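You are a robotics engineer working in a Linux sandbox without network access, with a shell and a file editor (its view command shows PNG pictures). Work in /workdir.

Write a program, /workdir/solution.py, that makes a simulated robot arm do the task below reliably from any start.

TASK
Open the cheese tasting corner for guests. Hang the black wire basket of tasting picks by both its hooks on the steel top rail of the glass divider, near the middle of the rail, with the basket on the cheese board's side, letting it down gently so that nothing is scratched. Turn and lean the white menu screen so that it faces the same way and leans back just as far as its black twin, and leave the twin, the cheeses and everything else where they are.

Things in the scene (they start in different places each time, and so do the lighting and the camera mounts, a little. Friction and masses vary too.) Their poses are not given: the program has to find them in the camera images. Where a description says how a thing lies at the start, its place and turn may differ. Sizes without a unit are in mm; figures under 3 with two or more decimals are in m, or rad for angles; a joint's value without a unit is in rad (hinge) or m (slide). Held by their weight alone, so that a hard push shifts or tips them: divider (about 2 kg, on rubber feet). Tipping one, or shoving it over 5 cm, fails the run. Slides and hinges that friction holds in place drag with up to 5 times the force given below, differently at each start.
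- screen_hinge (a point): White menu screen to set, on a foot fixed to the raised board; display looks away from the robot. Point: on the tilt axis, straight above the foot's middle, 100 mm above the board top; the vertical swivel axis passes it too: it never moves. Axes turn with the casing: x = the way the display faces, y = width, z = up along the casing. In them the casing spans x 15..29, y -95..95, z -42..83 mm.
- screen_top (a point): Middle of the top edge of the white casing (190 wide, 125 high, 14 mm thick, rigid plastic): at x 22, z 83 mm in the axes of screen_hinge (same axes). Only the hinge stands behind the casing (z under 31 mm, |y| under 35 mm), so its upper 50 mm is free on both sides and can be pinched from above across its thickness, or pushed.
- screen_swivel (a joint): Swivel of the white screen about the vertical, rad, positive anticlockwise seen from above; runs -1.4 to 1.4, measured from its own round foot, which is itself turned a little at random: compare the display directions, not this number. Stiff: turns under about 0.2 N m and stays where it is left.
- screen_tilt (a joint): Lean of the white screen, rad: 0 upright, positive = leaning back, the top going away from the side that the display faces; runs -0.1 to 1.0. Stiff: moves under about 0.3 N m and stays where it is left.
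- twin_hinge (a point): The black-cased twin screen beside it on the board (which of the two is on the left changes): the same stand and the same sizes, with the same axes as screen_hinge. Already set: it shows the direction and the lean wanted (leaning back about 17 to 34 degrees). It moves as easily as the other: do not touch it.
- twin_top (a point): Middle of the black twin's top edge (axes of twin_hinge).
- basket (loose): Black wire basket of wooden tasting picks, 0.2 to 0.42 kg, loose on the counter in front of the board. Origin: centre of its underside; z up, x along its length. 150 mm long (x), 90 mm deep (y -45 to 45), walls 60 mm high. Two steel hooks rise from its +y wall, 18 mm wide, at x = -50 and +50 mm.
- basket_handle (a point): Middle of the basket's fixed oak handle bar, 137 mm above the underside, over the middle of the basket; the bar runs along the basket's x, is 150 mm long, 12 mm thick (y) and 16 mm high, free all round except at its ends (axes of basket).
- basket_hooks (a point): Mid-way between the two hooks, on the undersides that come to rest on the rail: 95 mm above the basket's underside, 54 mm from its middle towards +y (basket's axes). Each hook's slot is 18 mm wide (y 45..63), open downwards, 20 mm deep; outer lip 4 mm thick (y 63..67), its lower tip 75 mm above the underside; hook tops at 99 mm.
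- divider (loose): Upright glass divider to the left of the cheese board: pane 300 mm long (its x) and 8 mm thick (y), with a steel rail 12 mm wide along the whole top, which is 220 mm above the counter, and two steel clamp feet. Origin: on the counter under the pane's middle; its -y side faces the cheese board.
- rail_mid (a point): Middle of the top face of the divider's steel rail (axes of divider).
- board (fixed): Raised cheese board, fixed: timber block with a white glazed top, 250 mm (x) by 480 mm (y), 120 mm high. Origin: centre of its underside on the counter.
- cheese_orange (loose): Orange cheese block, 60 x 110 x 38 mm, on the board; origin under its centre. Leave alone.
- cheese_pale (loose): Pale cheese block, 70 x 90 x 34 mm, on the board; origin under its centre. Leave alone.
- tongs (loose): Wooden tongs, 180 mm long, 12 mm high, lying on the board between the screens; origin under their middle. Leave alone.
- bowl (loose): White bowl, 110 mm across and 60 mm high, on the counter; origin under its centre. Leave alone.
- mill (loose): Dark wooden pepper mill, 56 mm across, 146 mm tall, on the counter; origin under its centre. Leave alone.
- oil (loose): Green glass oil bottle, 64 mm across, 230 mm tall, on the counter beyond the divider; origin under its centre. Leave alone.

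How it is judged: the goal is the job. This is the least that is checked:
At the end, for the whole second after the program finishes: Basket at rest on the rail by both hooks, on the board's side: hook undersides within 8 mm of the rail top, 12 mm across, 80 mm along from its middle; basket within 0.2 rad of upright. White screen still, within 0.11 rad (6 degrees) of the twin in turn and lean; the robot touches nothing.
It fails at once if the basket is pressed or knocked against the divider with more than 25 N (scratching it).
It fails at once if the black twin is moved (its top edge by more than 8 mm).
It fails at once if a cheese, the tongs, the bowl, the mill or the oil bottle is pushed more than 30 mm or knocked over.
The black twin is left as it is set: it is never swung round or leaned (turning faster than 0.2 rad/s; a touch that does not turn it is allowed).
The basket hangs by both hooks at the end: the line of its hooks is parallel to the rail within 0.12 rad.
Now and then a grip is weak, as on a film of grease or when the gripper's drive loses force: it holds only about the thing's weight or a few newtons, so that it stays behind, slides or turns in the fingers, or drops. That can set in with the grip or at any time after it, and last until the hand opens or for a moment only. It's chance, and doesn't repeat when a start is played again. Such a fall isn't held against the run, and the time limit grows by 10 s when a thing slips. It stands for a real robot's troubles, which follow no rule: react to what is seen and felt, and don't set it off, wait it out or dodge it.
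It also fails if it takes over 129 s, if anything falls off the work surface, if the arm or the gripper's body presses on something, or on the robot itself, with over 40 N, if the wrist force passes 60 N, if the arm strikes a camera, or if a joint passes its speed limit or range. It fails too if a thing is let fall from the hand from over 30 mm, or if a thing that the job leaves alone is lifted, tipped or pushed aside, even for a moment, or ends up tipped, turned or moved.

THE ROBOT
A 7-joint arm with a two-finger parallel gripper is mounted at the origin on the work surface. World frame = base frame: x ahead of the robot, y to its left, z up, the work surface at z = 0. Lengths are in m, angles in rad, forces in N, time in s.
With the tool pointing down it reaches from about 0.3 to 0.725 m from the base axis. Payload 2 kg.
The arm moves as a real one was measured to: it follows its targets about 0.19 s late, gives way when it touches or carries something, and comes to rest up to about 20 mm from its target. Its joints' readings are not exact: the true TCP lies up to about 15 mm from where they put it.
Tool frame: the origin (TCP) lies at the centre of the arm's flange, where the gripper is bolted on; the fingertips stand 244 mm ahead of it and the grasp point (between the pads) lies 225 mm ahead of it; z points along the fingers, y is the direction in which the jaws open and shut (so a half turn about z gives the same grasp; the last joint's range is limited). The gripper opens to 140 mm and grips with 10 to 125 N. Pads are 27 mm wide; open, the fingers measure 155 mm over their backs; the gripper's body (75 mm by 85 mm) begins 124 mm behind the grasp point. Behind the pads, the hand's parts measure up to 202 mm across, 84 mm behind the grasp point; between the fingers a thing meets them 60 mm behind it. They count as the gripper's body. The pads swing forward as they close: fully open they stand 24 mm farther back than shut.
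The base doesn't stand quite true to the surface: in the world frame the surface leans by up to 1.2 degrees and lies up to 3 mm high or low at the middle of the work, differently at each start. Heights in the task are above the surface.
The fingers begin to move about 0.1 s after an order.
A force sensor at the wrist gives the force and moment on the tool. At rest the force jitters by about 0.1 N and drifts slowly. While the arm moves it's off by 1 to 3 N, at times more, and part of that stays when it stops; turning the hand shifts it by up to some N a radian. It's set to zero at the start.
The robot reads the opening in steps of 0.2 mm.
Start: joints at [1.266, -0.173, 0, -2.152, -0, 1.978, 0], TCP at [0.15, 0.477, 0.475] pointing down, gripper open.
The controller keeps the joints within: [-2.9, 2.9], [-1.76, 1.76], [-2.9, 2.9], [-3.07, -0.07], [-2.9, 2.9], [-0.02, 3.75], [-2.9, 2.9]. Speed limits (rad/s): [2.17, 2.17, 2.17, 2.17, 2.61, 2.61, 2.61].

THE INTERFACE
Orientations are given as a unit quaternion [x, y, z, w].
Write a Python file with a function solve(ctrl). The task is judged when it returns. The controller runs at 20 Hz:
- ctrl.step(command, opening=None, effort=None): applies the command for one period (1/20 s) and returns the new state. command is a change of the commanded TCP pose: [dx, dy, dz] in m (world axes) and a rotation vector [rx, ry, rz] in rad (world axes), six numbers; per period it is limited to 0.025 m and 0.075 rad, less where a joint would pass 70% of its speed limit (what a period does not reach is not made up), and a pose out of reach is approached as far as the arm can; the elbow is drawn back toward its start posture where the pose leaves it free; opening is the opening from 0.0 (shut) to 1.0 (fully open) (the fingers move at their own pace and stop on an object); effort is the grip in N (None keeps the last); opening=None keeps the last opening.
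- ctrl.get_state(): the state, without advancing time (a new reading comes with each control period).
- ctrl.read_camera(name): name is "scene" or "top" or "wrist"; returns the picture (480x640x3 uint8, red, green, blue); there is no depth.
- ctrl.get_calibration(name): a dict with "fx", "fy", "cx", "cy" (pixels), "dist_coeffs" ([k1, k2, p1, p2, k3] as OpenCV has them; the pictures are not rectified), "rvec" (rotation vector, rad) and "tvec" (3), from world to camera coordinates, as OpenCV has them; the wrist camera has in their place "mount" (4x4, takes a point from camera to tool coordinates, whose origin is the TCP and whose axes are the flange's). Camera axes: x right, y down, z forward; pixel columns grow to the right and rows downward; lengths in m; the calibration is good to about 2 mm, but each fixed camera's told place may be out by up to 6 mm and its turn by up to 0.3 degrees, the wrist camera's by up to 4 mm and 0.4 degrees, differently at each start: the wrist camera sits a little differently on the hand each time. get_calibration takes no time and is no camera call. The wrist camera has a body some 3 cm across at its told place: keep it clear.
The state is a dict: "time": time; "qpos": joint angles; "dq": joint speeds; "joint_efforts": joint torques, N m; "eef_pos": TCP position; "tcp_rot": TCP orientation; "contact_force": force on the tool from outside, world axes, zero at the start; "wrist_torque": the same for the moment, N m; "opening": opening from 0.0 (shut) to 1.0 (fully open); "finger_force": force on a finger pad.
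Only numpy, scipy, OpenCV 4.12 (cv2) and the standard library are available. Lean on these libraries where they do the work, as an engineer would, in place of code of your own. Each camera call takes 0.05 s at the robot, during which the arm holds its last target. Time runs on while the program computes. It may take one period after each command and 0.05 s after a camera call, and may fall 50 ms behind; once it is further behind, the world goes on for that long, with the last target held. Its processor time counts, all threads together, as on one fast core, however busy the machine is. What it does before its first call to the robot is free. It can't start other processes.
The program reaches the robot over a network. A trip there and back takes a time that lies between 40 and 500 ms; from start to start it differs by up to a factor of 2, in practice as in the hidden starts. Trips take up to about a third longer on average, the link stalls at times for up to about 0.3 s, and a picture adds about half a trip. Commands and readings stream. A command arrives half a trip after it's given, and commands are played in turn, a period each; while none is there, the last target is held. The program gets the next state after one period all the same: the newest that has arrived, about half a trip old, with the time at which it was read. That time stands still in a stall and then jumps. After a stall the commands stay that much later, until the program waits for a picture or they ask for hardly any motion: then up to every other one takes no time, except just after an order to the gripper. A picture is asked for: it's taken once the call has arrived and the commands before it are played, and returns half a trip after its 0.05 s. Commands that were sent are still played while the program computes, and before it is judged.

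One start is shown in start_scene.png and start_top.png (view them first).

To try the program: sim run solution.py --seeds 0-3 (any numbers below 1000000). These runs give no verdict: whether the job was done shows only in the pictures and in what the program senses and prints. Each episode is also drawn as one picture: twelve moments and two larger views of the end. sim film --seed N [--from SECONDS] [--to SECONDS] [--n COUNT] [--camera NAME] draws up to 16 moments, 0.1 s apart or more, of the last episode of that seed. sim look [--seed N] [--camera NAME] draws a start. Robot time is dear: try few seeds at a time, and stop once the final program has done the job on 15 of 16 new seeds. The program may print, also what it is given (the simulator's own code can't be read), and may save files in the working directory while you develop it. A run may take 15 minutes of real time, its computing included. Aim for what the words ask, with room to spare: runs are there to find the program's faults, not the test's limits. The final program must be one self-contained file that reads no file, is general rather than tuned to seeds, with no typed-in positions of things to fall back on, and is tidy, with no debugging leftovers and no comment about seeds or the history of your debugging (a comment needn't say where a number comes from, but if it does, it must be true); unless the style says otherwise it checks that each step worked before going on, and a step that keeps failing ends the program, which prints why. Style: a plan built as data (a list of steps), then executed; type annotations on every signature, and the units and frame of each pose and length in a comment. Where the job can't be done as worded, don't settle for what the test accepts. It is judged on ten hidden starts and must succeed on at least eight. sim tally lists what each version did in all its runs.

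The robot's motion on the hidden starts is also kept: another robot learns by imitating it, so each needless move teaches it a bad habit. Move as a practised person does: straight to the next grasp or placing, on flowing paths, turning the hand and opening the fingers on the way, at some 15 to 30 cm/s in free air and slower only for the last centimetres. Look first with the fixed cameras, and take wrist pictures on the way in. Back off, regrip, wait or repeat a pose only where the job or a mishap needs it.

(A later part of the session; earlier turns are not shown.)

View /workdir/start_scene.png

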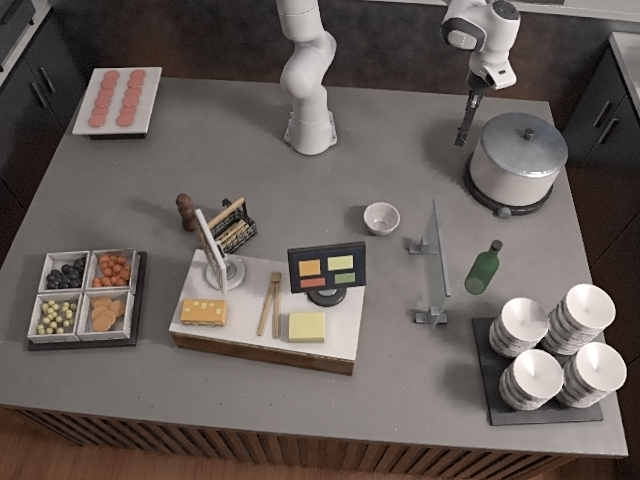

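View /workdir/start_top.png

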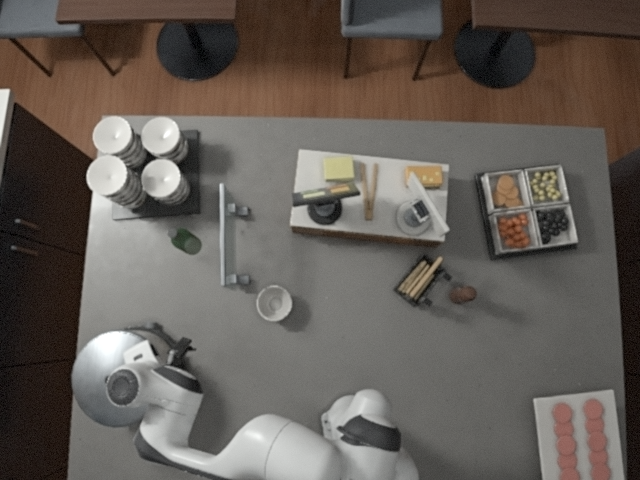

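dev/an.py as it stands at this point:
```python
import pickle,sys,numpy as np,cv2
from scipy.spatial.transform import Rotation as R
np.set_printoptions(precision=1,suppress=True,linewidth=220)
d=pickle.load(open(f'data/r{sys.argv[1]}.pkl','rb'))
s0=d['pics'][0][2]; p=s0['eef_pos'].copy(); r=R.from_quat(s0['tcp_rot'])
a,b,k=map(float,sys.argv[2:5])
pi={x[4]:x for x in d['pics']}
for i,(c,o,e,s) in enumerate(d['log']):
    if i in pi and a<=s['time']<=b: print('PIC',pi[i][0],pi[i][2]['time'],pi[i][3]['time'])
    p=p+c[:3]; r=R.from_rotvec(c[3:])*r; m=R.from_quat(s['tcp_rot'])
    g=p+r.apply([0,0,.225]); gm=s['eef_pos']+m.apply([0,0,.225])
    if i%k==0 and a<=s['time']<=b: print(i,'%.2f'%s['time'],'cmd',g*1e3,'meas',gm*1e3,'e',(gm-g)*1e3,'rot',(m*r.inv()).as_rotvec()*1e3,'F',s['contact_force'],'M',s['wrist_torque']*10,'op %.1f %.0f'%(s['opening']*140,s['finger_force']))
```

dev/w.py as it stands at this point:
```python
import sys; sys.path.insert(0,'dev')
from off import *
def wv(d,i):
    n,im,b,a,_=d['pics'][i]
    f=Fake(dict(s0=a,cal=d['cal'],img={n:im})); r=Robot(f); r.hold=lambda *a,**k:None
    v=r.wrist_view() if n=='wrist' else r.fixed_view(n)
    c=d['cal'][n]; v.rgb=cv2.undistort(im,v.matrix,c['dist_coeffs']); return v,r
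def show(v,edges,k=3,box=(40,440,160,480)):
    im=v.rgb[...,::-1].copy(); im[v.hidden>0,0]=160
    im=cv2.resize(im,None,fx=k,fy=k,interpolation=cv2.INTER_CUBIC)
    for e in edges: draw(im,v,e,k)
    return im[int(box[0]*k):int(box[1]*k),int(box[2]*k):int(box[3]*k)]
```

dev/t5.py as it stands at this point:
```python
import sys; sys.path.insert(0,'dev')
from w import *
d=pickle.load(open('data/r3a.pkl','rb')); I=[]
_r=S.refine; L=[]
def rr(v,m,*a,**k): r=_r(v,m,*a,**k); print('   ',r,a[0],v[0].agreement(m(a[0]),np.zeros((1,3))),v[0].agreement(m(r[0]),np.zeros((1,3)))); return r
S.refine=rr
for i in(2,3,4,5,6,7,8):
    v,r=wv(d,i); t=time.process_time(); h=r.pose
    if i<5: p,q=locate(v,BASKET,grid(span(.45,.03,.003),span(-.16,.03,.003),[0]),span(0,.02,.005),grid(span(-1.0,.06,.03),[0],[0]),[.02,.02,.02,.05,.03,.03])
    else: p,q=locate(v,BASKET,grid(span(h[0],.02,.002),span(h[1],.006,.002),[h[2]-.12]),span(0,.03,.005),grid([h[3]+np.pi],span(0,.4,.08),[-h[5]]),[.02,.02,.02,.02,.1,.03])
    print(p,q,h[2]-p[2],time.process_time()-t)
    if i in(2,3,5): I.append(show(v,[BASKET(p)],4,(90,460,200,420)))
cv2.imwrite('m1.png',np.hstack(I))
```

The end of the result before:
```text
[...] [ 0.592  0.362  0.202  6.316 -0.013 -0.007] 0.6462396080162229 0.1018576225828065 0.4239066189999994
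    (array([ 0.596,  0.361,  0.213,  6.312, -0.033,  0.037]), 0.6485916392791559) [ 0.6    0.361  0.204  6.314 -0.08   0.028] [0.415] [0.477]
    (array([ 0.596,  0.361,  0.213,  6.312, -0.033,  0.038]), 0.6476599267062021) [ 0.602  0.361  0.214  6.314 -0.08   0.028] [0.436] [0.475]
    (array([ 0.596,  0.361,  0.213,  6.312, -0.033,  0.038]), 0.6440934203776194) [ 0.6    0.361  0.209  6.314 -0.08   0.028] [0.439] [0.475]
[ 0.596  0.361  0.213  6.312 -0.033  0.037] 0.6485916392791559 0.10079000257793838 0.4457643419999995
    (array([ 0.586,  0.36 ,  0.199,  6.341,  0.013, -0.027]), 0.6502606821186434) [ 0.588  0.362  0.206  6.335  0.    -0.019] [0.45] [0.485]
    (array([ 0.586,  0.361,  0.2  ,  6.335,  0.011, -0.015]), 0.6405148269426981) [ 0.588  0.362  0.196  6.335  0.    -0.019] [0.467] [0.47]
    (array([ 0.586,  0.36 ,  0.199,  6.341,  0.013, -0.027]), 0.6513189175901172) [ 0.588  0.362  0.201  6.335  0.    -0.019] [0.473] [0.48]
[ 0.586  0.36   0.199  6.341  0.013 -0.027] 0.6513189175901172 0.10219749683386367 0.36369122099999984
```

```bash
cd /workdir; python3 dev/an.py 3a 22 30 6 | cut -c1-200; echo; python3 dev/an.py 3a 52 63 4 | cut -c1-200
cat > dev/t6.py <<'E'
import sys; sys.path.insert(0,'dev')
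from w import *
d=pickle.load(open('data/r3a.pkl','rb')); I=[]
v,r=wv(d,9)
top=box((15,29),(-95,95),(70,83),(1.5,8,20),0); 
M=lambda s: moved(casing_frame(s),top)
p,q=locate(v,M,grid(span(.637,.025,.002),span(.092,.025,.002),[.22]),span(0,.02,.005),grid(span(-.83,.06,.02),[.098]),[.02,.02,.02,.1,.001]); print(p,q,r.pose)
I.append(show(v,[M(p),moved(frame(p[:3]),ring(55,-92,0)),moved(casing_frame(p),box((-12,12),(-25,25),(-12,12),3,0))],4,(60,460,180,440)))
v.tone-=0
im=v.rgb[60:460,180:440,::-1].astype(float); I.append(cv2.resize(np.clip((im-140)*3.5,0,255).astype(np.uint8),None,fx=4,fy=4,interpolation=cv2.INTER_CUBIC))
cv2.imwrite('m1.png',np.hstack(I))
E
python3 dev/t6.py
```

View /workdir/m1.png

```text
336 22.14 cmd [577.1 340.6 309.4] meas [540.2 335.8 297.3] e [-36.9  -4.7 -12. ] rot [  9.    6.1 -25.6] F [-0.5 -0.2 -3.8] M [ 1.3 -2.   0.1] op 11.2 68
PIC wrist 22.3 23.0417
342 23.26 cmd [578.8 341.2 313.5] meas [573.3 339.7 298.3] e [ -5.5  -1.5 -15.2] rot [ -0.2  10.1 -25.8] F [-0.5 -0.1 -3.1] M [ 0.4 -1.5  0. ] op 11.2 68
348 23.54 cmd [584.4 351.3 315.2] meas [573.3 339.6 298.3] e [-11.1 -11.7 -16.9] rot [ -3.4   1.  -30.1] F [-0.4 -0.1 -3.3] M [ 0.5 -1.6  0. ] op 11.2 68
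354 23.85 cmd [589.8 362.7 314. ] meas [574.1 339.1 300.8] e [-15.7 -23.6 -13.3] rot [ -9.  -13.3 -24.7] F [-1.1 -0.2 -3.3] M [ 0.4 -1.4  0.1] op 11.2 68
360 24.16 cmd [590.8 364.3 314.5] meas [577.8 344.4 305.9] e [-13.  -19.9  -8.6] rot [-14.7 -11.8 -19.8] F [-1.1 -0.8 -3.3] M [ 0.4 -1.2  0. ] op 11.2 68
366 24.47 cmd [590.8 364.3 314.4] meas [584.7 355.4 303.2] e [ -6.1  -8.9 -11.1] rot [-18.3  -0.6 -14.3] F [-0.8 -0.5 -3. ] M [ 0.9 -2.   0. ] op 11.2 68
PIC wrist 24.5667 25.3333
372 25.57 cmd [589.6 365.5 313.4] meas [589.7 360.9 303.5] e [  0.   -4.7 -10. ] rot [-17.   -1.1 -16.5] F [-1.1 -0.1 -3.4] M [ 0.6 -2.   0. ] op 11.2 68
378 25.88 cmd [590.5 367.6 305.6] meas [589.7 360.8 303.5] e [-0.8 -6.8 -2.1] rot [-18.6  -3.2 -12. ] F [-0.9 -0.1 -3.2] M [ 0.6 -1.9  0. ] op 11.2 68
384 26.17 cmd [590.6 368.4 302.7] meas [589.2 361.5 303.3] e [-1.4 -7.   0.6] rot [-16.6  -1.9 -12. ] F [-0.7 -0.3 -3.2] M [-0.7 -2.2 -0.2] op 11.2 68
390 26.47 cmd [590.  369.1 302.7] meas [588.7 361.9 299.3] e [-1.3 -7.2 -3.4] rot [-19.6   4.7 -15.4] F [-0.6 -0.3 -2.9] M [-0.9 -2.4 -0.2] op 11.2 68
396 26.77 cmd [590.8 369.9 302.7] meas [588.  362.4 293.6] e [-2.8 -7.5 -9.1] rot [-26.2  17.1 -16.2] F [-0.6 -0.9 -3.3] M [-1.2 -2.7 -0.2] op 11.2 68
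402 27.08 cmd [591.4 370.8 301.7] meas [587.8 362.6 293.3] e [-3.7 -8.1 -8.4] rot [-28.3  21.5 -18.1] F [-0.7 -1.3 -3.1] M [-1.9 -2.9 -0.2] op 11.2 68
408 27.36 cmd [591.8 371.5 301.5] meas [587.7 362.8 293.1] e [-4.2 -8.7 -8.3] rot [-30.8  25.  -20.4] F [-0.6 -1.4 -3.3] M [-2.3 -2.9 -0.3] op 11.2 68
414 27.68 cmd [592.6 372.2 301.1] meas [587.6 362.9 293. ] e [-5.  -9.3 -8.1] rot [-33.8  29.3 -21.5] F [-0.8 -1.3 -3.2] M [-2.6 -3.  -0.3] op 11.2 68
420 27.97 cmd [593.1 372.8 300.6] meas [587.7 363.  293. ] e [-5.4 -9.8 -7.7] rot [-36.2  32.2 -21.5] F [-0.7 -2.  -3.1] M [-3.9 -1.7 -0.3] op 11.2 68
426 28.27 cmd [593.4 373.4 300.3] meas [588.7 363.2 292.9] e [ -4.7 -10.3  -7.5] rot [-38.   32.6 -21.8] F [-1.3 -2.2 -3.2] M [-5.2 -1.2 -0.4] op 11.2 68
432 28.57 cmd [593.1 374.  300.3] meas [590.2 363.3 291.9] e [ -2.9 -10.6  -8.3] rot [-39.   30.6 -22.6] F [-0.7 -2.  -3.2] M [-6.2 -1.1 -0.6] op 11.2 68
438 28.88 cmd [592.4 374.5 300.5] meas [591.3 363.5 290.9] e [ -1.1 -11.   -9.6] rot [-40.   28.5 -23.7] F [-0.9 -2.2 -3.2] M [-7.3 -1.  -0.7] op 11.2 68
444 29.18 cmd [591.6 374.9 296.9] meas [592.  363.7 290.1] e [  0.4 -11.2  -6.8] rot [-41.1  27.2 -24.7] F [-1.1 -2.3 -2.9] M [-8.2 -1.  -0.9] op 11.2 68
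450 29.48 cmd [590.7 375.3 291.5] meas [592.3 363.8 289.7] e [  1.7 -11.5  -1.8] rot [-42.4  26.5 -25.6] F [-1.1 -2.5 -2.6] M [-9.3 -1.  -1. ] op 11.2 68
456 29.76 cmd [589.5 375.6 286.1] meas [593.2 364.1 287.4] e [  3.7 -11.6   1.3] rot [-43.3  24.2 -26.8] F [-0.7 -2.8 -2.3] M [-10.1  -1.9  -1.3] op 11.2 68

PIC wrist 51.3667 52.1
860 52.38 cmd [637.8  81.1 372.1] meas [640.5  86.9 369.1] e [ 2.7  5.8 -2.9] rot [16.1 32.  28.4] F [ 0.2 -0.2 -0.4] M [-0.1  2.3 -0. ] op 60.0 0
864 52.58 cmd [643.1  78.5 357.1] meas [640.4  87.  369.1] e [-2.7  8.5 12. ] rot [24.3 58.  34.7] F [ 0.1 -0.3 -0.4] M [-0.1  2.2 -0. ] op 60.0 0
868 52.77 cmd [647.5  76.6 338.3] meas [640.6  86.8 369.1] e [-7.  10.3 30.8] rot [28.2 71.  37.4] F [ 0.2 -0.4 -0.3] M [ 0.   2.3 -0. ] op 60.0 0
872 52.96 cmd [650.3  75.2 318.6] meas [641.8  85.3 369.2] e [-8.4 10.1 50.6] rot [24.6 66.2 32.9] F [ 0.1 -0.3  0.3] M [ 0.1  2.6 -0.1] op 60.0 0
876 53.17 cmd [651.1  74.4 303.6] meas [647.3  82.7 360.7] e [-3.9  8.4 57. ] rot [17.2 41.2 25.7] F [-0.8 -0.5  0.8] M [0.1 3.1 0. ] op 60.0 0
880 53.38 cmd [651.2  74.  296.6] meas [652.1  80.7 340.5] e [ 0.8  6.7 43.9] rot [11.5 26.5 20.5] F [ 0.2 -0.5 -0.1] M [0.3 3.3 0.1] op 60.0 0
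884 53.58 cmd [650.9  74.  296.8] meas [654.6  79.3 319.8] e [ 3.7  5.3 22.9] rot [ 9.7 22.4 17.3] F [ 0.7 -0.5 -0.3] M [ 0.4  3.5 -0. ] op 60.0 0
888 53.77 cmd [651.1  74.  297. ] meas [654.8  78.1 302.7] e [3.7 4.2 5.8] rot [ 9.6 22.9 15.5] F [ 0.8 -0.9 -0.3] M [ 0.3  3.5 -0.1] op 60.0 0
892 53.96 cmd [651.4  74.  296.9] meas [654.2  77.7 293. ] e [ 2.8  3.7 -4. ] rot [10.1 24.  15.5] F [ 0.6 -0.1 -0.4] M [ 0.3  3.4 -0. ] op 60.0 0
896 54.17 cmd [651.4  74.  296.9] meas [654.1  77.8 290.4] e [ 2.7  3.8 -6.5] rot [10.5 23.4 16.3] F [ 0.1 -0.6  0.3] M [ 0.4  3.3 -0.1] op 60.0 0
900 54.38 cmd [651.4  74.  296.9] meas [653.8  78.  291.9] e [ 2.4  4.  -5. ] rot [11.4 21.4 17.1] F [ 0.4 -0.3  0.3] M [ 0.3  3.4 -0. ] op 60.0 0
904 54.58 cmd [651.4  74.  296.9] meas [653.8  78.  292.3] e [ 2.4  4.  -4.6] rot [11.8 20.8 17.5] F [ 0.2 -0.5  0.2] M [0.4 3.4 0. ] op 31.5 0
908 54.77 cmd [651.4  74.  296.9] meas [654.1  77.6 292.6] e [ 2.7  3.6 -4.3] rot [11.6 19.  16.8] F [ 0.8 -0.4  0.6] M [2.  3.6 1.5] op 11.2 109
912 54.98 cmd [651.3  75.3 297.1] meas [654.1  77.6 292.6] e [ 2.7  2.4 -4.5] rot [ 21.5  28.8 -50.5] F [ 0.8 -0.6  0.8] M [0.3 3.4 1. ] op 11.2 109
916 55.17 cmd [650.9  77.6 297.4] meas [654.1  77.7 292.6] e [ 3.2  0.  -4.8] rot [  38.    50.  -183.9] F [ 1.  -0.4  0.6] M [0.3 3.6 0.7] op 11.2 109
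920 55.38 cmd [650.   79.7 297.6] meas [654.1  77.7 292.6] e [ 4. -2. -5.] rot [  51.7   73.9 -318.4] F [ 0.6 -0.7  0.6] M [ 0.3  3.7 -0.1] op 11.2 109
924 55.58 cmd [648.8  81.4 297.8] meas [654.2  77.9 292.7] e [ 5.4 -3.5 -5.1] rot [  58.7   95.8 -443.8] F [ 0.4 -1.8  1.2] M [-0.4  7.7 -2.9] op 11.2 109
928 55.78 cmd [647.2  82.7 298. ] meas [654.4  80.  293. ] e [ 7.2 -2.7 -5. ] rot [  54.4  109.7 -480. ] F [ 1.4 -0.8  1.8] M [-0.9 10.4 -2.7] op 11.2 109
932 55.98 cmd [645.5  83.5 298.1] meas [653.9  83.  293.4] e [ 8.4 -0.5 -4.7] rot [  39.9  117.7 -482.4] F [2.3 0.6 2.4] M [-2.  11.8 -2.2] op 11.2 109
936 56.16 cmd [643.6  83.8 298.2] meas [652.8  85.5 293.7] e [ 9.2  1.7 -4.4] rot [  20.2  123.6 -495.6] F [1.4 2.5 1.7] M [ 1.6 13.3 -1.3] op 11.2 109
940 56.38 cmd [641.7  83.6 298.2] meas [650.9  88.4 294.1] e [ 9.2  4.8 -4.1] rot [  -2.1  121.3 -479.4] F [1.4 3.1 2.3] M [ 0.4 12.8 -0.6] op 11.2 109
944 56.58 cmd [640.   83.  298.1] meas [648.8  90.5 294.2] e [ 8.8  7.6 -3.9] rot [ -17.4  120.3 -462.8] F [1.4 4.5 2.2] M [-2.4 12.  -0. ] op 11.2 109
948 56.77 cmd [639.4  82.6 298.1] meas [646.5  92.1 294.3] e [ 7.2  9.5 -3.8] rot [ -24.5  104.9 -380.5] F [1.2 3.9 2.4] M [-5.8 11.6  0.4] op 11.2 109
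952 56.96 cmd [639.4  82.6 298.1] meas [644.1  93.  294.2] e [ 4.7 10.4 -3.9] rot [ -24.4   80.1 -250.9] F [0.1 3.7 2.5] M [-9.9 10.3  0.2] op 11.2 109
PIC scene 57.125 57.8917
956 58.00 cmd [639.4  82.6 298.1] meas [638.6  92.9 294. ] e [-0.7 10.3 -4.1] rot [-17.6  28.3   8.7] F [-0.6  4.9  2. ] M [-8.6  8.1  2.4] op 11.2 109
960 58.18 cmd [636.9  81.8 297.9] meas [638.6  92.9 294. ] e [ 1.8 11.1 -3.9] rot [-30.1  64.2  24.3] F [-0.7  5.   1.9] M [-8.7  8.2  2.4] op 11.2 109
964 58.39 cmd [633.1  80.6 297.4] meas [638.6  92.9 294. ] e [ 5.6 12.3 -3.5] rot [-48.  118.7  47.8] F [-0.7  5.1  2.1] M [-8.6  8.1  2.4] op 11.2 109
968 58.60 cmd [633.   80.6 297.4] meas [638.6  92.9 294. ] e [ 5.7 12.3 -3.5] rot [-48.2 119.6  48.2] F [-0.9  5.   2.1] M [-8.8  9.   2.8] op 11.2 109
PIC scene 58.7167 59.5
972 59.62 cmd [632.9  82.8 296.7] meas [632.6  91.3 293.9] e [-0.3  8.6 -2.8] rot [-12.5  20.4  21.6] F [-0.3  4.6  2. ] M [-6.5  9.2  8.1] op 11.2 109
976 59.81 cmd [632.6  91.4 293.9] meas [632.6  91.4 293.9] e [0. 0. 0.] rot [ 0. -0.  0.] F [-0.2  4.8  2. ] M [-6.5  9.2  8.1] op 11.2 109
980 60.02 cmd [632.6  91.4 293.9] meas [632.6  91.4 293.9] e [ 0. -0.  0.] rot [-0. -0.  0.] F [-0.4  4.6  2. ] M [-6.5  9.2  8.1] op 11.2 109
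984 60.22 cmd [632.6  91.4 293.9] meas [631.5  89.9 291.7] e [-1.1 -1.5 -2.2] rot [ 3.5  3.9 -5.2] F [-0.8 -0.1 -0.7] M [-5.2  8.9  0.1] op 33.5 0
988 60.41 cmd [632.   91.  295.3] meas [631.4  88.7 291.2] e [-0.6 -2.4 -4.1] rot [ 3.3  4.7 -7.1] F [-0.6 -0.3 -0.3] M [-5.3  7.9 -0.2] op 60.0 0
992 60.60 cmd [626.1  87.7 308.7] meas [631.   91.6 291.2] e [  4.9   3.9 -17.5] rot [ 2.7  4.6 -2.4] F [-0.   0.4 -0.4] M [-5.   8.1  0. ] op 60.0 0
996 60.83 cmd [615.   81.5 334.1] meas [631.   91.9 291.2] e [ 16.   10.3 -42.9] rot [ 2.7  4.6 -2. ] F [-0.2 -0.  -0. ] M [-5.1  8.1 -0. ] op 60.0 0
1000 61.02 cmd [604.3  75.6 358.4] meas [631.   91.9 291.2] e [ 26.7  16.3 -67.2] rot [ 2.7  4.6 -2. ] F [-0.3 -0.1  0. ] M [-5.2  8.1  0. ] op 60.0 0
1004 61.23 cmd [599.6  72.9 369.1] meas [630.5  91.  294. ] e [ 30.9  18.  -75.1] rot [ 3.7  3.2 -2.8] F [ 0.2  0.  -1.3] M [-5.3  8.1 -0.1] op 60.0 0
[ 0.641  0.085  0.23  -0.838  0.098] 0.7040554013638557 [ 0.641  0.087  0.369  0.761 -0.048 -0.078]
```

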